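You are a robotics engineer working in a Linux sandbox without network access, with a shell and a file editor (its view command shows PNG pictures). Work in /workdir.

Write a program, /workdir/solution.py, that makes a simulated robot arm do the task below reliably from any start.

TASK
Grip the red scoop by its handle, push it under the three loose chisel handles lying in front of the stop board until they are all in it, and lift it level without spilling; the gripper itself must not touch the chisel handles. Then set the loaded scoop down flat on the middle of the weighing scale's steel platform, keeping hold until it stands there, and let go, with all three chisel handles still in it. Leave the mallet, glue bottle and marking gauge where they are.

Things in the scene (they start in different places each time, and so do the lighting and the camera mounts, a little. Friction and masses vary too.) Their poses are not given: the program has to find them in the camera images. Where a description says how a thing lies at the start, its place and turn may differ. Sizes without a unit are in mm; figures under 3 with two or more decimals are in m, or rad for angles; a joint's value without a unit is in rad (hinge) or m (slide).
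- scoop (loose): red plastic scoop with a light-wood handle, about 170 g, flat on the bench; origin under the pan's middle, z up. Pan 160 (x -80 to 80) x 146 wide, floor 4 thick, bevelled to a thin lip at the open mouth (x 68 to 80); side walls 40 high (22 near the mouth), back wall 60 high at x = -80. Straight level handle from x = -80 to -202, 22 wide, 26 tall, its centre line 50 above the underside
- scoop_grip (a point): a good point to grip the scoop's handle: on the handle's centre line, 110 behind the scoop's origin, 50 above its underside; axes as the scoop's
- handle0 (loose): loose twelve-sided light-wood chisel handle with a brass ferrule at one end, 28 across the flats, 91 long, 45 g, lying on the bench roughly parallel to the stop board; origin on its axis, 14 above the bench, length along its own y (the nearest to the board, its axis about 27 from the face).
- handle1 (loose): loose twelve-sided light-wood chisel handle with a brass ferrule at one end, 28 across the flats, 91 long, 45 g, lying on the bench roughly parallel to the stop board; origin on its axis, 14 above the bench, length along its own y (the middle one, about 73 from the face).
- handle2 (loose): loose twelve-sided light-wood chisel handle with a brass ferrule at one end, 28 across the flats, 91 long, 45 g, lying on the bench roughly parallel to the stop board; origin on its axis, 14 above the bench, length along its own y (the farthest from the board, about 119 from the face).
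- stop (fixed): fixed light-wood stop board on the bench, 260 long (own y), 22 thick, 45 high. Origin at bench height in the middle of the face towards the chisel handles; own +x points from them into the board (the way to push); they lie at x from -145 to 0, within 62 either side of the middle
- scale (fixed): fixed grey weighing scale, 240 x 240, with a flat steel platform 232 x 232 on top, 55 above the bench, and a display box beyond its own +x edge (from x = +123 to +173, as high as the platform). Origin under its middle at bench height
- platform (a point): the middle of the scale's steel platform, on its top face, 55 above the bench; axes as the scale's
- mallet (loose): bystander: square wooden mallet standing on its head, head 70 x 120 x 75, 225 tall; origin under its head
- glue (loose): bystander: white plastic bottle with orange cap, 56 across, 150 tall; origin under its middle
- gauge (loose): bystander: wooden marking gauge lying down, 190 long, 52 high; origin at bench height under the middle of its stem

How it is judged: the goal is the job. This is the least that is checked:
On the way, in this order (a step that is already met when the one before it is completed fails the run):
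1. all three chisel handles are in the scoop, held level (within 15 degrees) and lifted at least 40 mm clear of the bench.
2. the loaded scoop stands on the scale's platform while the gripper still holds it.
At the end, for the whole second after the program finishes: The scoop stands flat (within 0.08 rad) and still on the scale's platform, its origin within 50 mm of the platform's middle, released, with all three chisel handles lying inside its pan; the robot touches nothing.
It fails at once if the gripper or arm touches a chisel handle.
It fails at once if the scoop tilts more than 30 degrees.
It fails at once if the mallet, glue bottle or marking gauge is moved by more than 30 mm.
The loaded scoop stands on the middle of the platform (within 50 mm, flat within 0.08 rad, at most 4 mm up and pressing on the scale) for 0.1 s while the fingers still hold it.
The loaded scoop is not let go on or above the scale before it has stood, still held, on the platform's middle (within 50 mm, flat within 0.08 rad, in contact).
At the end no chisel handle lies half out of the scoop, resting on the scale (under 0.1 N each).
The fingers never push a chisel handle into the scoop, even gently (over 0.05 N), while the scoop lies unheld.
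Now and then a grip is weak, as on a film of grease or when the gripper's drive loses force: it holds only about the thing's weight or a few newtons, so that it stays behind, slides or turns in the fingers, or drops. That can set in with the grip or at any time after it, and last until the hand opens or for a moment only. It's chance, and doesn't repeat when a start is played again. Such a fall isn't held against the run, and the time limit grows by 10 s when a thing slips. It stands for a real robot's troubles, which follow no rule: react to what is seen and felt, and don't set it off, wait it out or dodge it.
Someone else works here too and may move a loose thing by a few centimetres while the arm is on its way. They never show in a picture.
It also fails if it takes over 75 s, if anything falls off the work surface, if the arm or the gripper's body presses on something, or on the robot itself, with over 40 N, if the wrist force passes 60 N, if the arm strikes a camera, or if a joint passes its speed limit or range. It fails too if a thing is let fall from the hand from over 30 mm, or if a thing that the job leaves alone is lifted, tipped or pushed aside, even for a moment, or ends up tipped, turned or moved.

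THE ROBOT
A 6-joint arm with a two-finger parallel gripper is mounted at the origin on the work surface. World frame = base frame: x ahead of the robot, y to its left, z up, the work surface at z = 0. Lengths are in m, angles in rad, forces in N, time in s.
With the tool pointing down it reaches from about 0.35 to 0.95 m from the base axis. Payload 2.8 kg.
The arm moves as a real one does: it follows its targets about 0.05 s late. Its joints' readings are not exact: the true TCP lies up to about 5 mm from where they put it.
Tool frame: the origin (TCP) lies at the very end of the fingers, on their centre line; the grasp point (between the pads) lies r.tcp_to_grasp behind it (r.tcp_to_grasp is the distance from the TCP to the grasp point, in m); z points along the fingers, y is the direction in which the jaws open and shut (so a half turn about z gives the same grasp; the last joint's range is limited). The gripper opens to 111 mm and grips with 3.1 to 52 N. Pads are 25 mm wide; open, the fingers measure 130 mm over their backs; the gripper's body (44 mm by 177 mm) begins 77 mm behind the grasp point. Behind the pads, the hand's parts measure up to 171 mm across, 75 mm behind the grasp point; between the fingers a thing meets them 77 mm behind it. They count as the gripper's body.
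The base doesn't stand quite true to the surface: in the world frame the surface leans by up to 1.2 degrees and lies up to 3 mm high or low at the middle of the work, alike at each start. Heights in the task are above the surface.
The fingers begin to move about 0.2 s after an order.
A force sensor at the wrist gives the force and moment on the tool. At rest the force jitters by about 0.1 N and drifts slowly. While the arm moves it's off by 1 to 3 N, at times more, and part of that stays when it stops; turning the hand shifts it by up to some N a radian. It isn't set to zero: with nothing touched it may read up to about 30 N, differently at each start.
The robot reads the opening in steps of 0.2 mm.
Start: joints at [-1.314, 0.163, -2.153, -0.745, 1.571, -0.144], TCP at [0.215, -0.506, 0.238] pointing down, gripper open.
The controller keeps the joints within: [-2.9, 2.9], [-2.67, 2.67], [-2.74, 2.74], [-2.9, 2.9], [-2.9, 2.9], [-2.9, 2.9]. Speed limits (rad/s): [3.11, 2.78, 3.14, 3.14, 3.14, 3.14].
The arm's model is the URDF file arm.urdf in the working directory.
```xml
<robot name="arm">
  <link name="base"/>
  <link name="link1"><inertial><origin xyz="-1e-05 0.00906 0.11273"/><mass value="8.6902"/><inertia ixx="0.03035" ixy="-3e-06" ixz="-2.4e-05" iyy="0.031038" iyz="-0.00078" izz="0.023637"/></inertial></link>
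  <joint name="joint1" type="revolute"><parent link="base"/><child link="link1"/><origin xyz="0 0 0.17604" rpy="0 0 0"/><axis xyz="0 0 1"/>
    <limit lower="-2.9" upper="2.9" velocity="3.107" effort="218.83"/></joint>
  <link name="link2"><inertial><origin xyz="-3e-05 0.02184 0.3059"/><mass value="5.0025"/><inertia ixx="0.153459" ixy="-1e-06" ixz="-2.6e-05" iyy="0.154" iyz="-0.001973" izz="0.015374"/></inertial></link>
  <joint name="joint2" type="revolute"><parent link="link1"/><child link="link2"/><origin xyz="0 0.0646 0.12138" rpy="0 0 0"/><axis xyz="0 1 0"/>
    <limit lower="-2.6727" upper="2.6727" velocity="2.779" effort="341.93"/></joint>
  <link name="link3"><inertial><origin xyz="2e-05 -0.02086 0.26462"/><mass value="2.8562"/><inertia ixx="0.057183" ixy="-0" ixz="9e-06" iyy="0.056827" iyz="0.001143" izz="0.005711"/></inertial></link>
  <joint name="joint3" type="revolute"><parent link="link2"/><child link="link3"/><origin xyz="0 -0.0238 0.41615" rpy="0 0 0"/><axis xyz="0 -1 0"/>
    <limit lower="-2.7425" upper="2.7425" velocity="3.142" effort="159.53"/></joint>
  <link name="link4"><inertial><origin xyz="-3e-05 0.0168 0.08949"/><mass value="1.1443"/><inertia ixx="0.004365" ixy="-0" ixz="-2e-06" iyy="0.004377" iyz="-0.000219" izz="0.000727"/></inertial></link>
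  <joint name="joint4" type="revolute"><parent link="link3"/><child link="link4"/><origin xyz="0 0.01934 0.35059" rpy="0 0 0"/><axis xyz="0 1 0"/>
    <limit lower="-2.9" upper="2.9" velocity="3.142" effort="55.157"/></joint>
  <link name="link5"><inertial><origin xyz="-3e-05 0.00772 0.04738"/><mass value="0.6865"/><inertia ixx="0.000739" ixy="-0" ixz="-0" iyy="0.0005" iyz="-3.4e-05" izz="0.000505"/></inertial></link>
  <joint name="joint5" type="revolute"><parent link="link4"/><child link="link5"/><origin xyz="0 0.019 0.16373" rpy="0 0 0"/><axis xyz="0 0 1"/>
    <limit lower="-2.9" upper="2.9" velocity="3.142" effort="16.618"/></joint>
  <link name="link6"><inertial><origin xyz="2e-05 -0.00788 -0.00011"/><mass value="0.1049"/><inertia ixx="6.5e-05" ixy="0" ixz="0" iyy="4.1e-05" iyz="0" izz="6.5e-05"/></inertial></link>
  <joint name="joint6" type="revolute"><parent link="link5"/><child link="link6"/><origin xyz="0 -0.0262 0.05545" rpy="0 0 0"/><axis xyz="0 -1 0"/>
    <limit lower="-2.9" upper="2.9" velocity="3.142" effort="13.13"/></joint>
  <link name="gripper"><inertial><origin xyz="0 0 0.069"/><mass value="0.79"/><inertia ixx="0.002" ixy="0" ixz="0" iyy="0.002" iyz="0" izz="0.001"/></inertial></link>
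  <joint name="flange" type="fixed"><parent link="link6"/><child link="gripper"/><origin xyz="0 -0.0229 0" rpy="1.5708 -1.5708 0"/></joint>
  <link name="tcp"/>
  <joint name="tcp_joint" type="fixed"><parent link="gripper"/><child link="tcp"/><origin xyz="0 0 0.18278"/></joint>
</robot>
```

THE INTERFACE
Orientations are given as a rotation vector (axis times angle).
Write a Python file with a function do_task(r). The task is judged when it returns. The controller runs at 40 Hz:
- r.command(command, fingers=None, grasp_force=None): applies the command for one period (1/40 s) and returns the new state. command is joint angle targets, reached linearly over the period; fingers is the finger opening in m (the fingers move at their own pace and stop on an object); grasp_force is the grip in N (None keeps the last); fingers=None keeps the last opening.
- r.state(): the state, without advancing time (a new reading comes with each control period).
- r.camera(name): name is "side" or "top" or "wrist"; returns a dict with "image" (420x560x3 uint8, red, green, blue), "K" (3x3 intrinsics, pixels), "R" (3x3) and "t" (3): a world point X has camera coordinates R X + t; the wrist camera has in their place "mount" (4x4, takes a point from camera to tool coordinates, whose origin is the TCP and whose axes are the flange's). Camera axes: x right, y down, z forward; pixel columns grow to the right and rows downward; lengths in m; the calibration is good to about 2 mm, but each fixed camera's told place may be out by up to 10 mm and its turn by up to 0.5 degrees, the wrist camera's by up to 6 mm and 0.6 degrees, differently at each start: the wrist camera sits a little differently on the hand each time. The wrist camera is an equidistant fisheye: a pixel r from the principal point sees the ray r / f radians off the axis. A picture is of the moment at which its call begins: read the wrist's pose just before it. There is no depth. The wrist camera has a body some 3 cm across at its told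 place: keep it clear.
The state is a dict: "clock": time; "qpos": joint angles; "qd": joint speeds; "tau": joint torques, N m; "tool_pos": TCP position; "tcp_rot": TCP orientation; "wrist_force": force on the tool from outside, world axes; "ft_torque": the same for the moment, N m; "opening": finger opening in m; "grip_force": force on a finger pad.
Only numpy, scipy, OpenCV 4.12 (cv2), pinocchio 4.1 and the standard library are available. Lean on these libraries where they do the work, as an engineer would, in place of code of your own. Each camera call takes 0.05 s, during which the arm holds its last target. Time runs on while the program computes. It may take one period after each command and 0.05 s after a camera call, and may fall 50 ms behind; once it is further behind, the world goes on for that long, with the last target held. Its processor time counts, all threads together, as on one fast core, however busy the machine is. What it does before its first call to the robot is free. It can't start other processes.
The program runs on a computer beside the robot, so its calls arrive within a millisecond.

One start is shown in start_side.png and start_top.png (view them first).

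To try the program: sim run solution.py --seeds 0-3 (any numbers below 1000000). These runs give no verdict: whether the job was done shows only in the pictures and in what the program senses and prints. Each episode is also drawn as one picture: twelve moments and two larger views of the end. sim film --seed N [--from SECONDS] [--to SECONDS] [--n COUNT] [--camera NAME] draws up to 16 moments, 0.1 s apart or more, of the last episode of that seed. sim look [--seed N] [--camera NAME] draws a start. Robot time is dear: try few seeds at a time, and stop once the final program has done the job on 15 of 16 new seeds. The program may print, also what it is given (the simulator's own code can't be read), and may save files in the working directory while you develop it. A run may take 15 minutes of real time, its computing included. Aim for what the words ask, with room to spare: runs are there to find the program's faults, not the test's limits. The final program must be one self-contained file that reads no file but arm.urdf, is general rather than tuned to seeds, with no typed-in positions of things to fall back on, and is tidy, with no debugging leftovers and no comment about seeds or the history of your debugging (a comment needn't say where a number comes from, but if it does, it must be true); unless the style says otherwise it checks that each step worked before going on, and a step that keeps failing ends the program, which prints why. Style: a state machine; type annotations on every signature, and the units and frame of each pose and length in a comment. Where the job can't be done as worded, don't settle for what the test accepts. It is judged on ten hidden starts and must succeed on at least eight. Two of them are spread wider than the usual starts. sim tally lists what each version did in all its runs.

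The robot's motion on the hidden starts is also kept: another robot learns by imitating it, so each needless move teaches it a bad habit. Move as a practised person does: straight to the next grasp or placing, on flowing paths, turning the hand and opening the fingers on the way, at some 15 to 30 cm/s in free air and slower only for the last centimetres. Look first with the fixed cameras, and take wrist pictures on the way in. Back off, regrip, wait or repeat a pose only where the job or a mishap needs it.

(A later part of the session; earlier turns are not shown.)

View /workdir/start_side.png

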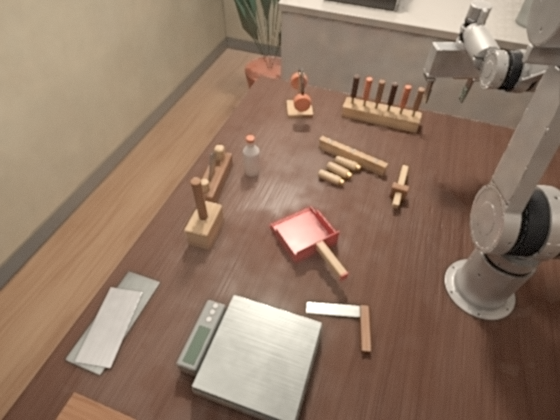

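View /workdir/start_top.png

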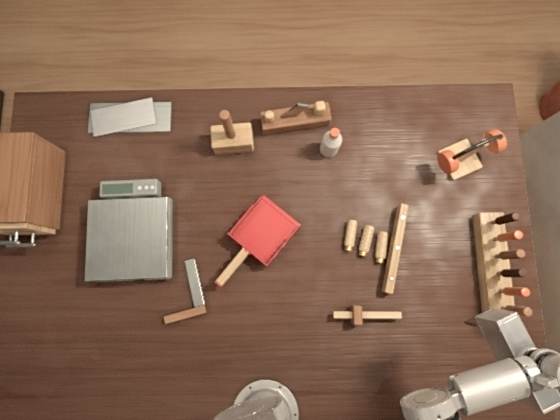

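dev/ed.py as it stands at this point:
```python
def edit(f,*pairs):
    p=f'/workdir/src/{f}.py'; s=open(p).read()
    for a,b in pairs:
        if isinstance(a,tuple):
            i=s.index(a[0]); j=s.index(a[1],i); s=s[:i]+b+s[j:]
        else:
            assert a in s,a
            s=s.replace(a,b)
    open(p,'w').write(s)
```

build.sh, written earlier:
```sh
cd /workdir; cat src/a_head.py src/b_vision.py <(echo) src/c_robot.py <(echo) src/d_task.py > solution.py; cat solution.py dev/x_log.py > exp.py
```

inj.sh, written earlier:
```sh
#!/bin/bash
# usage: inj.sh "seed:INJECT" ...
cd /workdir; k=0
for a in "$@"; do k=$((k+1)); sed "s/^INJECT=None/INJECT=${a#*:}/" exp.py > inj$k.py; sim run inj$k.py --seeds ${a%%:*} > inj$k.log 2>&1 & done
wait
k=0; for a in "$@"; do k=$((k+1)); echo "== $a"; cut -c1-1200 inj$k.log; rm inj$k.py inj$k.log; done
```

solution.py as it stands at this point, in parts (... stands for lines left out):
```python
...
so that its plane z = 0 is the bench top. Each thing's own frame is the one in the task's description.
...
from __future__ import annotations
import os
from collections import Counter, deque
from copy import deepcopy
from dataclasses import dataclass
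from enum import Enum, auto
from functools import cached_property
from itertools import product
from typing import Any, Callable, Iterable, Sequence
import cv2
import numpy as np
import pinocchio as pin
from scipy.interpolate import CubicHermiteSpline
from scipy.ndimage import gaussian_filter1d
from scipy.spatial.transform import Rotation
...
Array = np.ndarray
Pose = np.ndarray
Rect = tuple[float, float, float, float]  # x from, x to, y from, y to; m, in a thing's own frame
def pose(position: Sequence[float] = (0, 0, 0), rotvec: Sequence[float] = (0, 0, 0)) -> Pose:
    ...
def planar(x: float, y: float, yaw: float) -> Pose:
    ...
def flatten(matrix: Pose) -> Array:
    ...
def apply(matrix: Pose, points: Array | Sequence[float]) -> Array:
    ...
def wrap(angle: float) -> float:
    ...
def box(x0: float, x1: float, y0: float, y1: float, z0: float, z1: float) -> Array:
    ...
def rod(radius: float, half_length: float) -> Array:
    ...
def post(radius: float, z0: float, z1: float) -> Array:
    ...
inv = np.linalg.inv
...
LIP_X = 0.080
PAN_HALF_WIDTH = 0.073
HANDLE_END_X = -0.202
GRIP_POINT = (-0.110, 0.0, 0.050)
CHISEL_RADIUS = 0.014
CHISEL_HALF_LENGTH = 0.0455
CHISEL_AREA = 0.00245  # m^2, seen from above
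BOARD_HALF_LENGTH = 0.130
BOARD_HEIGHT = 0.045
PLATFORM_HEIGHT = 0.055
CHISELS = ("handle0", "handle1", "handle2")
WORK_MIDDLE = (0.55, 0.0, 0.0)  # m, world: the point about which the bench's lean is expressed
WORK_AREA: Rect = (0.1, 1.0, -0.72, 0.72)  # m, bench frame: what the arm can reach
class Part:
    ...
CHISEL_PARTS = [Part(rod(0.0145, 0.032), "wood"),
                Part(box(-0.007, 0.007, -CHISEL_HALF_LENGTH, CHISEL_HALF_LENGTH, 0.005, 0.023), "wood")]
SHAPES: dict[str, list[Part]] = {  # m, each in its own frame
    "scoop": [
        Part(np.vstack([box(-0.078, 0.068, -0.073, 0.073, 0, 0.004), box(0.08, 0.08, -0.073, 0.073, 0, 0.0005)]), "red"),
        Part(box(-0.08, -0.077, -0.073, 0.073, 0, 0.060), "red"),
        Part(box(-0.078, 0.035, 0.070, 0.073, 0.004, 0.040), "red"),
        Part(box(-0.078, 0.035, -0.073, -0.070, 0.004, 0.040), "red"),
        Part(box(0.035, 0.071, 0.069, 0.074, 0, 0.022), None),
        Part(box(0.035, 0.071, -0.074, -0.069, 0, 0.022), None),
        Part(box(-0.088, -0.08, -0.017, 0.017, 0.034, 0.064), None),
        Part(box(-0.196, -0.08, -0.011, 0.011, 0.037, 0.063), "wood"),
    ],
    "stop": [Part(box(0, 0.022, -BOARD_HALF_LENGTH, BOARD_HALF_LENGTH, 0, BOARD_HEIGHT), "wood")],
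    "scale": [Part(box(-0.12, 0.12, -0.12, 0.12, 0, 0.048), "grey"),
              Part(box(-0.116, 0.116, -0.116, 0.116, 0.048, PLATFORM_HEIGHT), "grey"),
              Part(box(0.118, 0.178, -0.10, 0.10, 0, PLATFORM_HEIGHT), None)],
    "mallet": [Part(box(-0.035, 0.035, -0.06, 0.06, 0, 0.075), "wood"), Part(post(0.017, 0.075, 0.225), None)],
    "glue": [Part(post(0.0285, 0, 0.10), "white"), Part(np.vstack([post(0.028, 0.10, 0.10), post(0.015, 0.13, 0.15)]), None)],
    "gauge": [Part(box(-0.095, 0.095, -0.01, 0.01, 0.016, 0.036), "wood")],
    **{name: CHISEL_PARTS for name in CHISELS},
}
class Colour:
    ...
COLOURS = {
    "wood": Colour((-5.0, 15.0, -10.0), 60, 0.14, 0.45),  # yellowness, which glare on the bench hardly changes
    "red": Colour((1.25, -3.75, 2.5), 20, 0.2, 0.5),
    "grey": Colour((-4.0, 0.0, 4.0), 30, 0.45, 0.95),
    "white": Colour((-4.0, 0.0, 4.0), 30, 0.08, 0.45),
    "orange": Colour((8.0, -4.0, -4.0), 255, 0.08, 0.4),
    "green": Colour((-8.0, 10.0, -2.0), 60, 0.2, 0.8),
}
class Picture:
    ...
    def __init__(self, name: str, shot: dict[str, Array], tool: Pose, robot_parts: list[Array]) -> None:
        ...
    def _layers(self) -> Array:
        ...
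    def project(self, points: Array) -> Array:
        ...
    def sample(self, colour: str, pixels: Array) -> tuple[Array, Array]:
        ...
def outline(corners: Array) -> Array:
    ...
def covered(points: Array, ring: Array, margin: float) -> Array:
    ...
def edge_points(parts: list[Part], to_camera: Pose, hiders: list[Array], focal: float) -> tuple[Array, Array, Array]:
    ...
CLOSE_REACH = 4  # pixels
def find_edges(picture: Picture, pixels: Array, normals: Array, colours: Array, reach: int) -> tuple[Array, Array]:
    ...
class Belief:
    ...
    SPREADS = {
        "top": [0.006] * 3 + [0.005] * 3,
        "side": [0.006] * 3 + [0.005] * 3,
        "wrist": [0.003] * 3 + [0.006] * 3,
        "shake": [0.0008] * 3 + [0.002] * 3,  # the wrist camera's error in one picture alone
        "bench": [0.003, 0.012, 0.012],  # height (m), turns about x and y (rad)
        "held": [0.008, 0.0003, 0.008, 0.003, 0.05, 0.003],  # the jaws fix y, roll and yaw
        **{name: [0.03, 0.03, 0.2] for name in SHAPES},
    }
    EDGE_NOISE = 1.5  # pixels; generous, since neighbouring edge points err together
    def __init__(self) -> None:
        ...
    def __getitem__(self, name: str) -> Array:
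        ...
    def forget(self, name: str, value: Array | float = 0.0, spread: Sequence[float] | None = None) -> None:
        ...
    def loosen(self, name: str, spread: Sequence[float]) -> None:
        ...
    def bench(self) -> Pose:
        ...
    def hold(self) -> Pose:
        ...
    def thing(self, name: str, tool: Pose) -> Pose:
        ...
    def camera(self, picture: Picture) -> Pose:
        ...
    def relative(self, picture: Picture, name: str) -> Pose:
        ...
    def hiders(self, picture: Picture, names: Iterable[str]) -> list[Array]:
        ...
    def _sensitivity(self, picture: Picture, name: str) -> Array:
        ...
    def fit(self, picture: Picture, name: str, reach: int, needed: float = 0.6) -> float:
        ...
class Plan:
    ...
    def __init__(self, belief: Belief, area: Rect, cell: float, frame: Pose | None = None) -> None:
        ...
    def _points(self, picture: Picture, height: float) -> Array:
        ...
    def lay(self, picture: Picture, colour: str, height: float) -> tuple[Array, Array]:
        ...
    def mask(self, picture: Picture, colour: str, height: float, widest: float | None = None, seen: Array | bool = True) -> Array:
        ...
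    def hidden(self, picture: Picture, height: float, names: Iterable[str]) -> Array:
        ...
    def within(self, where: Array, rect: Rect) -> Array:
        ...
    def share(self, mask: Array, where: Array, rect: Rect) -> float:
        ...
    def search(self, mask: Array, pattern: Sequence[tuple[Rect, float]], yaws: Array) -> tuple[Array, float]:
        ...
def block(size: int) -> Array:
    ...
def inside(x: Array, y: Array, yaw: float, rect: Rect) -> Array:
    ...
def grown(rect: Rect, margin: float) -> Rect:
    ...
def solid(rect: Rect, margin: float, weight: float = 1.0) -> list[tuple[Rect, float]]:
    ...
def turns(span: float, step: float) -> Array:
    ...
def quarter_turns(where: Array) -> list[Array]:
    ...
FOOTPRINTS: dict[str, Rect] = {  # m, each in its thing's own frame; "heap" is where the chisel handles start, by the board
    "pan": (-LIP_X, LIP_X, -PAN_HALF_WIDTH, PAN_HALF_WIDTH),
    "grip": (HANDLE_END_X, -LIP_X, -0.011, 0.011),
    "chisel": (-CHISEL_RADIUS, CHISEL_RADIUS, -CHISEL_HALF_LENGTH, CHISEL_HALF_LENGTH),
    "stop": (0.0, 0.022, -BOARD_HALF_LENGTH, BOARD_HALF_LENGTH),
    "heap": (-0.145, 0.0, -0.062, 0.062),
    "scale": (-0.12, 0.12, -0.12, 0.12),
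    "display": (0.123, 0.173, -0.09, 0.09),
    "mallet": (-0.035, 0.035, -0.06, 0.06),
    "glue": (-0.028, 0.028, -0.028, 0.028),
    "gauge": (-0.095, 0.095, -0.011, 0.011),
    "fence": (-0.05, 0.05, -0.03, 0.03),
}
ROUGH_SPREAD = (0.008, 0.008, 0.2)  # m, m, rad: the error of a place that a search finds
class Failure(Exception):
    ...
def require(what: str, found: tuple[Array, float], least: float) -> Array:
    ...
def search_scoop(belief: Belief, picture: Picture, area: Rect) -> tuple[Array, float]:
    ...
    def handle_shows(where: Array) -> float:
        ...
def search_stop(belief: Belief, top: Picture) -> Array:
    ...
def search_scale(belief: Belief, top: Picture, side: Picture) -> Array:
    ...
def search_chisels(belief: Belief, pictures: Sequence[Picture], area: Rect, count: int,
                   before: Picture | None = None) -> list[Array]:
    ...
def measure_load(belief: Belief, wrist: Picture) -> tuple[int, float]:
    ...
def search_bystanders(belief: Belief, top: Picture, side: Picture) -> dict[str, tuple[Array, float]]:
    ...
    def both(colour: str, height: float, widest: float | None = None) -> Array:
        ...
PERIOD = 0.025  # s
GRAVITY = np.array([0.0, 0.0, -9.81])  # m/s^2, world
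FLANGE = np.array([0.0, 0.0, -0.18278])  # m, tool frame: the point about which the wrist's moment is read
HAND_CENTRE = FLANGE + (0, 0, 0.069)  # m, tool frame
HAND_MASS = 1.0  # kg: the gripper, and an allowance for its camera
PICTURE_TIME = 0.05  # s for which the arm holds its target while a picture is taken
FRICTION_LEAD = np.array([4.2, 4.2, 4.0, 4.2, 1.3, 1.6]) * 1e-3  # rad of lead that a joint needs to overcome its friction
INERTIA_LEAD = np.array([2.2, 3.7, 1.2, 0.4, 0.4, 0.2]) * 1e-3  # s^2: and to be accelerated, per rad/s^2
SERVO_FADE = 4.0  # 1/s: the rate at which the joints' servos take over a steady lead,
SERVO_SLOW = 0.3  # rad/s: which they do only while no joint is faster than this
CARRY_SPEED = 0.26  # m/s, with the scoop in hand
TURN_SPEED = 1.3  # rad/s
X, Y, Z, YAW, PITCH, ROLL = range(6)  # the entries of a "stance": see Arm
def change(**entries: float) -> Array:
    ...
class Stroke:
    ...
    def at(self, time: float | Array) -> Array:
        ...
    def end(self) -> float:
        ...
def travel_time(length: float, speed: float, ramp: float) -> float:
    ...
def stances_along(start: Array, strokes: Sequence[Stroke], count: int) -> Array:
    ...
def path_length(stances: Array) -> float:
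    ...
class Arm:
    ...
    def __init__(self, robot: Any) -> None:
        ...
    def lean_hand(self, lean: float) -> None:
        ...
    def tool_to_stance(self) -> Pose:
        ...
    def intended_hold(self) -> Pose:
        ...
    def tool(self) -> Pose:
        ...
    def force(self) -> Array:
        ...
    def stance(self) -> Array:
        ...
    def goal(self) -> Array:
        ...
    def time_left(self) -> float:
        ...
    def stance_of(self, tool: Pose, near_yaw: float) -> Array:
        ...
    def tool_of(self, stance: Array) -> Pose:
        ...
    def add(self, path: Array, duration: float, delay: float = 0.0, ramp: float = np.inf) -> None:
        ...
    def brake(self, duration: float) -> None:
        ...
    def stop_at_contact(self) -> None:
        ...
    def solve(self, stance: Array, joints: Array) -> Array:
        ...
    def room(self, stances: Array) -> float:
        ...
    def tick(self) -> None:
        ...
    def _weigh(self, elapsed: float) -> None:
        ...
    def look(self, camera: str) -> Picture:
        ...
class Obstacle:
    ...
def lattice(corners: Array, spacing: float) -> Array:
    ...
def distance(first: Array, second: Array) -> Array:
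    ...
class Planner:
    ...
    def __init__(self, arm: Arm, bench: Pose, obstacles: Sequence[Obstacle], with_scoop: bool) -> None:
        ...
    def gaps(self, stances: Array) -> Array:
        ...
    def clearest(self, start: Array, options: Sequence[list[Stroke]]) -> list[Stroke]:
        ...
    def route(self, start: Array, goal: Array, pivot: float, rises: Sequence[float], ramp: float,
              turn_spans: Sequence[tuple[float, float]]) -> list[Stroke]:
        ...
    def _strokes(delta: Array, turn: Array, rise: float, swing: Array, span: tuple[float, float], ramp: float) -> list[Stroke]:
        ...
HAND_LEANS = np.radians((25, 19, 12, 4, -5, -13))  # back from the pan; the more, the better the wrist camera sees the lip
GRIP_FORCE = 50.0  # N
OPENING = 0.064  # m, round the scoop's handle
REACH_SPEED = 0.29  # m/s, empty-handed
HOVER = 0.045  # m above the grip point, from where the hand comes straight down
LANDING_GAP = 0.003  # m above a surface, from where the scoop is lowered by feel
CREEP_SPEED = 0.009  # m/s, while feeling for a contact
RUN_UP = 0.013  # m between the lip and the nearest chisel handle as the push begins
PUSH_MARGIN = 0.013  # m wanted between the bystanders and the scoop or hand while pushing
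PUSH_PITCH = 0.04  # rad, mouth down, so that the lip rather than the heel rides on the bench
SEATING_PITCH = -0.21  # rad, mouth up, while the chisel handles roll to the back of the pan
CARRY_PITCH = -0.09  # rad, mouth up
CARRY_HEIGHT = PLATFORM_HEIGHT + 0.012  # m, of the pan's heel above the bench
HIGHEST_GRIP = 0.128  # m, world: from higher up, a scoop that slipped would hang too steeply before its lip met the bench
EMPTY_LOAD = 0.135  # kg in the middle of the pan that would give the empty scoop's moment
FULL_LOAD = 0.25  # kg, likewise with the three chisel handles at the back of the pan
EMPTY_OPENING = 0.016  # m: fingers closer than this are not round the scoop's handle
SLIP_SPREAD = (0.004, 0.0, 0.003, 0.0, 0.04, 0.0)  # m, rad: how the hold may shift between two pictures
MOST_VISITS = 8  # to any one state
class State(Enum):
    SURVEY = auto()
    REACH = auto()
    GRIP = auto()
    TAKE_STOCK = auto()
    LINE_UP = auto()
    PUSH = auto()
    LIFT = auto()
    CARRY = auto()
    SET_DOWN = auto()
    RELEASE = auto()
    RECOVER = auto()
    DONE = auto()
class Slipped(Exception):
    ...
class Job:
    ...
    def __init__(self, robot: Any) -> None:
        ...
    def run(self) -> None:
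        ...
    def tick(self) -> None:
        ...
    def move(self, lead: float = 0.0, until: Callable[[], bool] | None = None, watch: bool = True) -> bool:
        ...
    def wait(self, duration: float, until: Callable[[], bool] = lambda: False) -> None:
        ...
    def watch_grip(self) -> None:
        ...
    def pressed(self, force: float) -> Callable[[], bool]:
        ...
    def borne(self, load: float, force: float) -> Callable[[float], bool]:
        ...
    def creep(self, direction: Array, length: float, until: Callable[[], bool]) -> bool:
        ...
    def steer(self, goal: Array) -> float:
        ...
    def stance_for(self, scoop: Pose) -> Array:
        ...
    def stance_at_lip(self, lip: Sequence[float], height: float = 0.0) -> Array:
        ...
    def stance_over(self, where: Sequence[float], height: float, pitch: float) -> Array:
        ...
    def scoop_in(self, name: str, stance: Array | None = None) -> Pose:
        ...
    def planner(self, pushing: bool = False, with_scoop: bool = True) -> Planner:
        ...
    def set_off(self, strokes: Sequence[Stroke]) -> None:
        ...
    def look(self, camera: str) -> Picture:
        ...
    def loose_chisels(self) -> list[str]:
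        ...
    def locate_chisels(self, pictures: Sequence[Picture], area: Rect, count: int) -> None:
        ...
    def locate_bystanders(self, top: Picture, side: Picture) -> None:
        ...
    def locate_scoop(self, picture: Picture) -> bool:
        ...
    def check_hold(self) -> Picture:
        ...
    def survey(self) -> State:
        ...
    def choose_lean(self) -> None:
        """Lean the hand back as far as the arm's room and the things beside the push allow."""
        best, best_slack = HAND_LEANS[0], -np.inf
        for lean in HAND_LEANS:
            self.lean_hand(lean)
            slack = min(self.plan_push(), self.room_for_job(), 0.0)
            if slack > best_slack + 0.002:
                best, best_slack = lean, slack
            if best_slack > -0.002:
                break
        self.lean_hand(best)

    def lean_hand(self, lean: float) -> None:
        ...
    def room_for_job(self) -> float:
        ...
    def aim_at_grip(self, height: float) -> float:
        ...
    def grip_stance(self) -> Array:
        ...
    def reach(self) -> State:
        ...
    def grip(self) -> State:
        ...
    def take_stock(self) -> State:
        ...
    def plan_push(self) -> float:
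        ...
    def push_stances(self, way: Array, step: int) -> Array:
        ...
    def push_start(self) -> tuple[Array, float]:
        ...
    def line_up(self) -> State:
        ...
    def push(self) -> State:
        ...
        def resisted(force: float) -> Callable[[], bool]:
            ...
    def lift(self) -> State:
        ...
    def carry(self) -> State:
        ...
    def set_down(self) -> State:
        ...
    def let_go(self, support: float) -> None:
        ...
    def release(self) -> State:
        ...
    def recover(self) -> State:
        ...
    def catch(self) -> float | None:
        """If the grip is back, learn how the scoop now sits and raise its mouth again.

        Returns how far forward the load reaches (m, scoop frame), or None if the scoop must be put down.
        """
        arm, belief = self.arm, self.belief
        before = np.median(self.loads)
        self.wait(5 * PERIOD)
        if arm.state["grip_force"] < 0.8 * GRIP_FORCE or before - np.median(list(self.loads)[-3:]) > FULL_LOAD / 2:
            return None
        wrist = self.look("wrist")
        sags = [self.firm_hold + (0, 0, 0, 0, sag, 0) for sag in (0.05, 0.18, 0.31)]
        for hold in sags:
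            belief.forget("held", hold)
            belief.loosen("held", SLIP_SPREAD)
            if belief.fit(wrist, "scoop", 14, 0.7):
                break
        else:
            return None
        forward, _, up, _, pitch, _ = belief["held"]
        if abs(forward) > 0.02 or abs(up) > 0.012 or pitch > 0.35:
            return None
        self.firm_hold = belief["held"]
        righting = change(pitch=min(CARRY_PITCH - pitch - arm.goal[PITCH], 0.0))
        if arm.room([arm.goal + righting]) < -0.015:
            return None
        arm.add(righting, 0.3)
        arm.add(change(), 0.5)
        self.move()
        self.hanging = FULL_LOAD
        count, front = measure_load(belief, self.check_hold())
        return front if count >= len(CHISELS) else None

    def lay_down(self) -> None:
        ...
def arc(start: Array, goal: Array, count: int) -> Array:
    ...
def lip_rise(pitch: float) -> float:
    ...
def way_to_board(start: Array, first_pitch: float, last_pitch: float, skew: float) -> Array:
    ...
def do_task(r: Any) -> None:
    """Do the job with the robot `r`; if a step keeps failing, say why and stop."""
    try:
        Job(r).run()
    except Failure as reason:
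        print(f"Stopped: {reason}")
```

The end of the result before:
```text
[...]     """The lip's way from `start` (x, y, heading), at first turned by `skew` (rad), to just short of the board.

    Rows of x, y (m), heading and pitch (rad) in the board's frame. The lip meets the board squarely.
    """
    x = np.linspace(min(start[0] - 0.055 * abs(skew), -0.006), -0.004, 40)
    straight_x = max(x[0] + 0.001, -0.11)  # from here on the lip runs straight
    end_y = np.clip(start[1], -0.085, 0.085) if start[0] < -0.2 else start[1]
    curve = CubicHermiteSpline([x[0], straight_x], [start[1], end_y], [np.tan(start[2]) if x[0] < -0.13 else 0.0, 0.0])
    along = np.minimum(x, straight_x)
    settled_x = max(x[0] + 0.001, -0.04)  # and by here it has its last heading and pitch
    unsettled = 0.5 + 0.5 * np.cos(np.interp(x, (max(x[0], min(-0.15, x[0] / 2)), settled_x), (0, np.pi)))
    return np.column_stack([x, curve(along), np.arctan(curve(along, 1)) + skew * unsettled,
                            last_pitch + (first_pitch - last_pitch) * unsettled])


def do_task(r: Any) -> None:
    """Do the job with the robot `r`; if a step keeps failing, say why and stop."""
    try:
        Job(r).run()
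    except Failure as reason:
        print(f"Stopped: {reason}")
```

```bash
cd /workdir; python - <<'E'
import sys; sys.path.insert(0,'dev')
from ed import edit
edit('d_task',('if best_slack > -0.002:','if best_slack > -0.004:'),
('''        Job(r).run()
''','''        Job(r).run()
        print("Done: the scoop stands on the scale with all three chisel handles in it")
'''),
('''        sags = [self.firm_hold + (0, 0, 0, 0, sag, 0) for sag in (0.05, 0.18, 0.31)]
        for hold in sags:
            belief.forget("held", hold)
''','''        for sag in (0.05, 0.18, 0.31):  # rad
            belief.forget("held", self.firm_hold + (0, 0, 0, 0, sag, 0))
'''))
E
bash dev/build.sh; bash dev/inj.sh "14:('carry',2.3,99,3.1,1)" "17:('carry',2.0,99,3.1,1)" "18:('lift',0.8,99,3.1,1)" "19:('take_stock',0,99,3.1,1)"
```

```text
== 14:('carry',2.3,99,3.1,1)
seed 14: ran (46.21 s, 1.26 s of it while the program computed)
  peaks (forces smoothed over 0.04 s; joint_speed as a share of its limit): {'wrist_N': 14.78, 'joint_speed': 0.39}
  printed:
    survey@0.0 reach@0.0 grip@4.5 take_stock@5.0 [n=0 front=-0.080 held=[-1.  -0.3 -1. ]] line_up@5.0 <lip [-146.4    4.5   -0.3]> push@7.4 <lip [-0.5  4.7 -1.9]> lift@9.6 [n=3 front=0.008 held=[-0.8 -0.4  2.7]] carry@11.2 [inject] 13.5 s: the scoop slipped in CARRY: its weight came off the hand
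    recover@13.5 grip@15.7 take_stock@16.3 [n=0 front=-0.080 held=[-0.5  0.9 -1.8]] line_up@16.3 <lip [-3.919e+02  1.045e+02 -1.000e-01]> push@17.9 <lip [-10.1  90.9  -1.3]> the lip was held up short of the board
    take_stock@22.6 (no fit wrist/scoop) 22.6 s: the scoop slipped in TAKE_STOCK: it is not where it was held
    recover@22.6 grip@23.7 take_stock@24.3 [n=1 front=0.066 held=[ 0.5 -0.2 -3.6]] line_up@24.3 <lip [-48.  152.9  -0.4]> push@25.6 <lip [  0.9 153.2  -1.9]> lift@27.0 [n=1 front=0.042 held=[ 0.6 -0.6 15.3]] only 1 chisel handles are in the scoop
    take_stock@28.5 [n=1 front=0.042 held=[ 0.5 -0.8 14.5]] line_up@28.5 <lip [-1.970e+01  1.725e+02 -1.000e-01]> push@29.4 <lip [  1.1 172.9  -1.6]> lift@30.6 [n=1 front=0.040 held=[ 0.5 -0.6 29.3]] only 1 chisel handles are in the scoop
    take_stock@32.1 [n=1 front=0.040 held=[ 0.6 -0.7 29. ]] line_up@32.1 <lip [-22.2 172.2  -0.7]> push@33.7 <lip [  0.8 172.6  -2.7]> lift@34.9 [n=1 front=0.036 held=[ 0.7 -0.3 37.4]] only 1 chisel handles are in the scoop
    take_stock@36.4 [n=1 front=0.036 held=[ 0.8 -0.3 38.4]] line_up@36.4 <lip [-22.2 172.1  -0.7]> push@38.0 <lip [  1.  172.5  -2.5]> lift@39.1 [n=1 front=0.032 held=[ 0.8 -0.5 41.1]] only 1 chisel handles are in the scoop
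    take_stock@40.6 [n=1 front=0.032 held=[ 0.7 -0.7 39.9]] line_up@40.6 <lip [-22.1 172.1  -0.8]> push@42.2 <lip [  0.9 172.5  -2.4]> lift@43.3 [n=1 front=0.026 held=[ 0.9 -0.3 47.4]] only 1 chisel handles are in the scoop
    Stopped: the step TAKE_STOCK keeps failing
    /workdir/data/e_1799222199849755192.pkl bench [ 0.0013 -0.0076 -0.0053]
    min bystander gap 34 in line_up; lean 25; way [[-0.02, 0.17, 0.0, 0.04], [-0.0, 0.17, 0.0, 0.04]]
seed 14 drawn, picture: /workdir/pics/film_77_14.png
1 run
== 17:('carry',2.0,99,3.1,1)
seed 17: ran (32.47 s, 0.64 s of it while the program computed)
  peaks (forces smoothed over 0.04 s; joint_speed as a share of its limit): {'wrist_N': 7.65, 'joint_speed': 0.46}
  printed:
    survey@0.0 reach@0.0 grip@4.1 take_stock@4.7 [n=0 front=-0.080 held=[-0.  -0.8  0.3]] line_up@4.7 <lip [-153.9   -0.6    0.2]> push@6.4 <lip [-0.8 -0.1 -1.4]> lift@8.6 [n=3 front=0.008 held=[-0.1 -0.7  8.3]] carry@10.1 [inject] 12.3 s: the scoop slipped in CARRY: its weight came off the hand
    recover@12.3 set_down@12.4 the scoop does not yet stand flat on the middle of the platform
    set_down@15.5 the scoop does not yet stand flat on the middle of the platform
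    set_down@17.7 the scoop does not yet stand flat on the middle of the platform
    set_down@20.0 the scoop does not yet stand flat on the middle of the platform
    set_down@22.2 the scoop does not yet stand flat on the middle of the platform
    set_down@24.4 (no fit wrist/scoop) the scoop does not yet stand flat on the middle of the platform
    set_down@26.6 (no fit wrist/scoop) the scoop does not yet stand flat on the middle of the platform
    set_down@28.9 (no fit wrist/scoop) the scoop does not yet stand flat on the middle of the platform
    Stopped: the step SET_DOWN keeps failing
    /workdir/data/e_1799222152682255901.pkl bench [ 0.0026 -0.0035  0.0015]
    min bystander gap 71 in push; lean 25; way [[-0.15, 0.0, 0.0, 0.04], [-0.0, 0.0, 0.0, 0.04]]
seed 17 drawn, picture: /workdir/pics/film_76_17.png
1 run
== 18:('lift',0.8,99,3.1,1)
seed 18: ran (24.28 s, 0.73 s of it while the program computed)
  peaks (forces smoothed over 0.04 s; joint_speed as a share of its limit): {'wrist_N': 8.46, 'joint_speed': 0.56}; upsets: ['scoop was moved 35 mm at 3.2 s']
  printed:
    survey@0.0 reach@0.0 grip@4.5 take_stock@5.0 [n=0 front=-0.080 held=[-1.7 -0.2 -1.6]] line_up@5.0 <lip [-150.4    2.9    0.5]> push@7.7 <lip [-1.2  3.3 -0.8]> lift@9.9 [inject] (no fit wrist/scoop) 11.4 s: the scoop slipped in LIFT: it is not where it was held
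    recover@11.4 (no fit wrist/scoop) grip@13.1 take_stock@13.7 [n=1 front=0.066 held=[ 1.1 -0.2 -4.8]] line_up@13.7 <lip [-33.3   6.3  -1.1]> push@14.8 <lip [-1.4  6.7 -2.1]> lift@15.8 [n=3 front=0.010 held=[ 0.6 -1.  -0. ]] carry@17.4 set_down@20.7 <on [ 0.9  0.4 56.3]> [n=3 front=0.008 held=[ 1.1 -0.2  1. ]] release@21.8 [n=3 front=0.006 held=[ 1.2 -0.2  1.8]] DONE
    /workdir/data/e_1799222170162489868.pkl bench [ 0.0025 -0.0073 -0.0028]
    min bystander gap 0 in line_up; lean 25; way [[-0.03, 0.01, 0.0, 0.04], [-0.0, 0.01, 0.0, 0.04]]
seed 18 drawn, picture: /workdir/pics/film_75_18.png
1 run
== 19:('take_stock',0,99,3.1,1)
seed 19: ran (25.97 s, 0.8 s of it while the program computed)
  peaks (forces smoothed over 0.04 s; joint_speed as a share of its limit): {'wrist_N': 3.67, 'joint_speed': 0.55}
  printed:
    survey@0.0 reach@0.0 (no fit wrist/stop) grip@3.9 take_stock@4.5 (no fit wrist/scoop) 4.5 s: the scoop slipped in TAKE_STOCK: it is not where it was held
    recover@4.5 grip@5.6 take_stock@6.2 (no fit wrist/scoop) 6.2 s: the scoop slipped in TAKE_STOCK: it is not where it was held
    recover@6.2 grip@7.4 take_stock@8.0 (no fit wrist/scoop) 8.0 s: the scoop slipped in TAKE_STOCK: it is not where it was held
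    recover@8.0 grip@9.1 take_stock@9.7 (no fit wrist/scoop) 9.7 s: the scoop slipped in TAKE_STOCK: it is not where it was held
    recover@9.7 grip@10.9 take_stock@11.5 [n=0 front=-0.080 held=[ 0.8  0.8 -4.7]] line_up@11.5 <lip [-149.6   -7.2    0.3]> push@14.2 the lip did not meet the board
    take_stock@17.8 [n=2 front=0.066 held=[ 0.2  2.1 -6.6]] line_up@17.8 <lip [-7.4 -7.1  2.5]> push@18.1 the lip did not meet the board
    take_stock@20.1 [n=2 front=0.066 held=[ 0.3  2.1 -9.5]] line_up@20.1 <lip [-9.6 -6.8  1.5]> push@20.4 the lip did not meet the board
    take_stock@22.4 [n=2 front=0.066 held=[ 0.3  2.2 -8.2]] line_up@22.4 <lip [-9.4 -6.6  1.9]> push@22.7 the lip did not meet the board
    Stopped: the step TAKE_STOCK keeps failing
    /workdir/data/e_1799222189511813553.pkl bench [ 0.0003 -0.0154 -0.0097]
    min bystander gap 21 in line_up; lean 25; way [[-0.01, -0.01, 0.0, 0.04], [-0.0, -0.01, 0.0, 0.04]]
seed 19 drawn, picture: /workdir/pics/film_74_19.png
1 run
```

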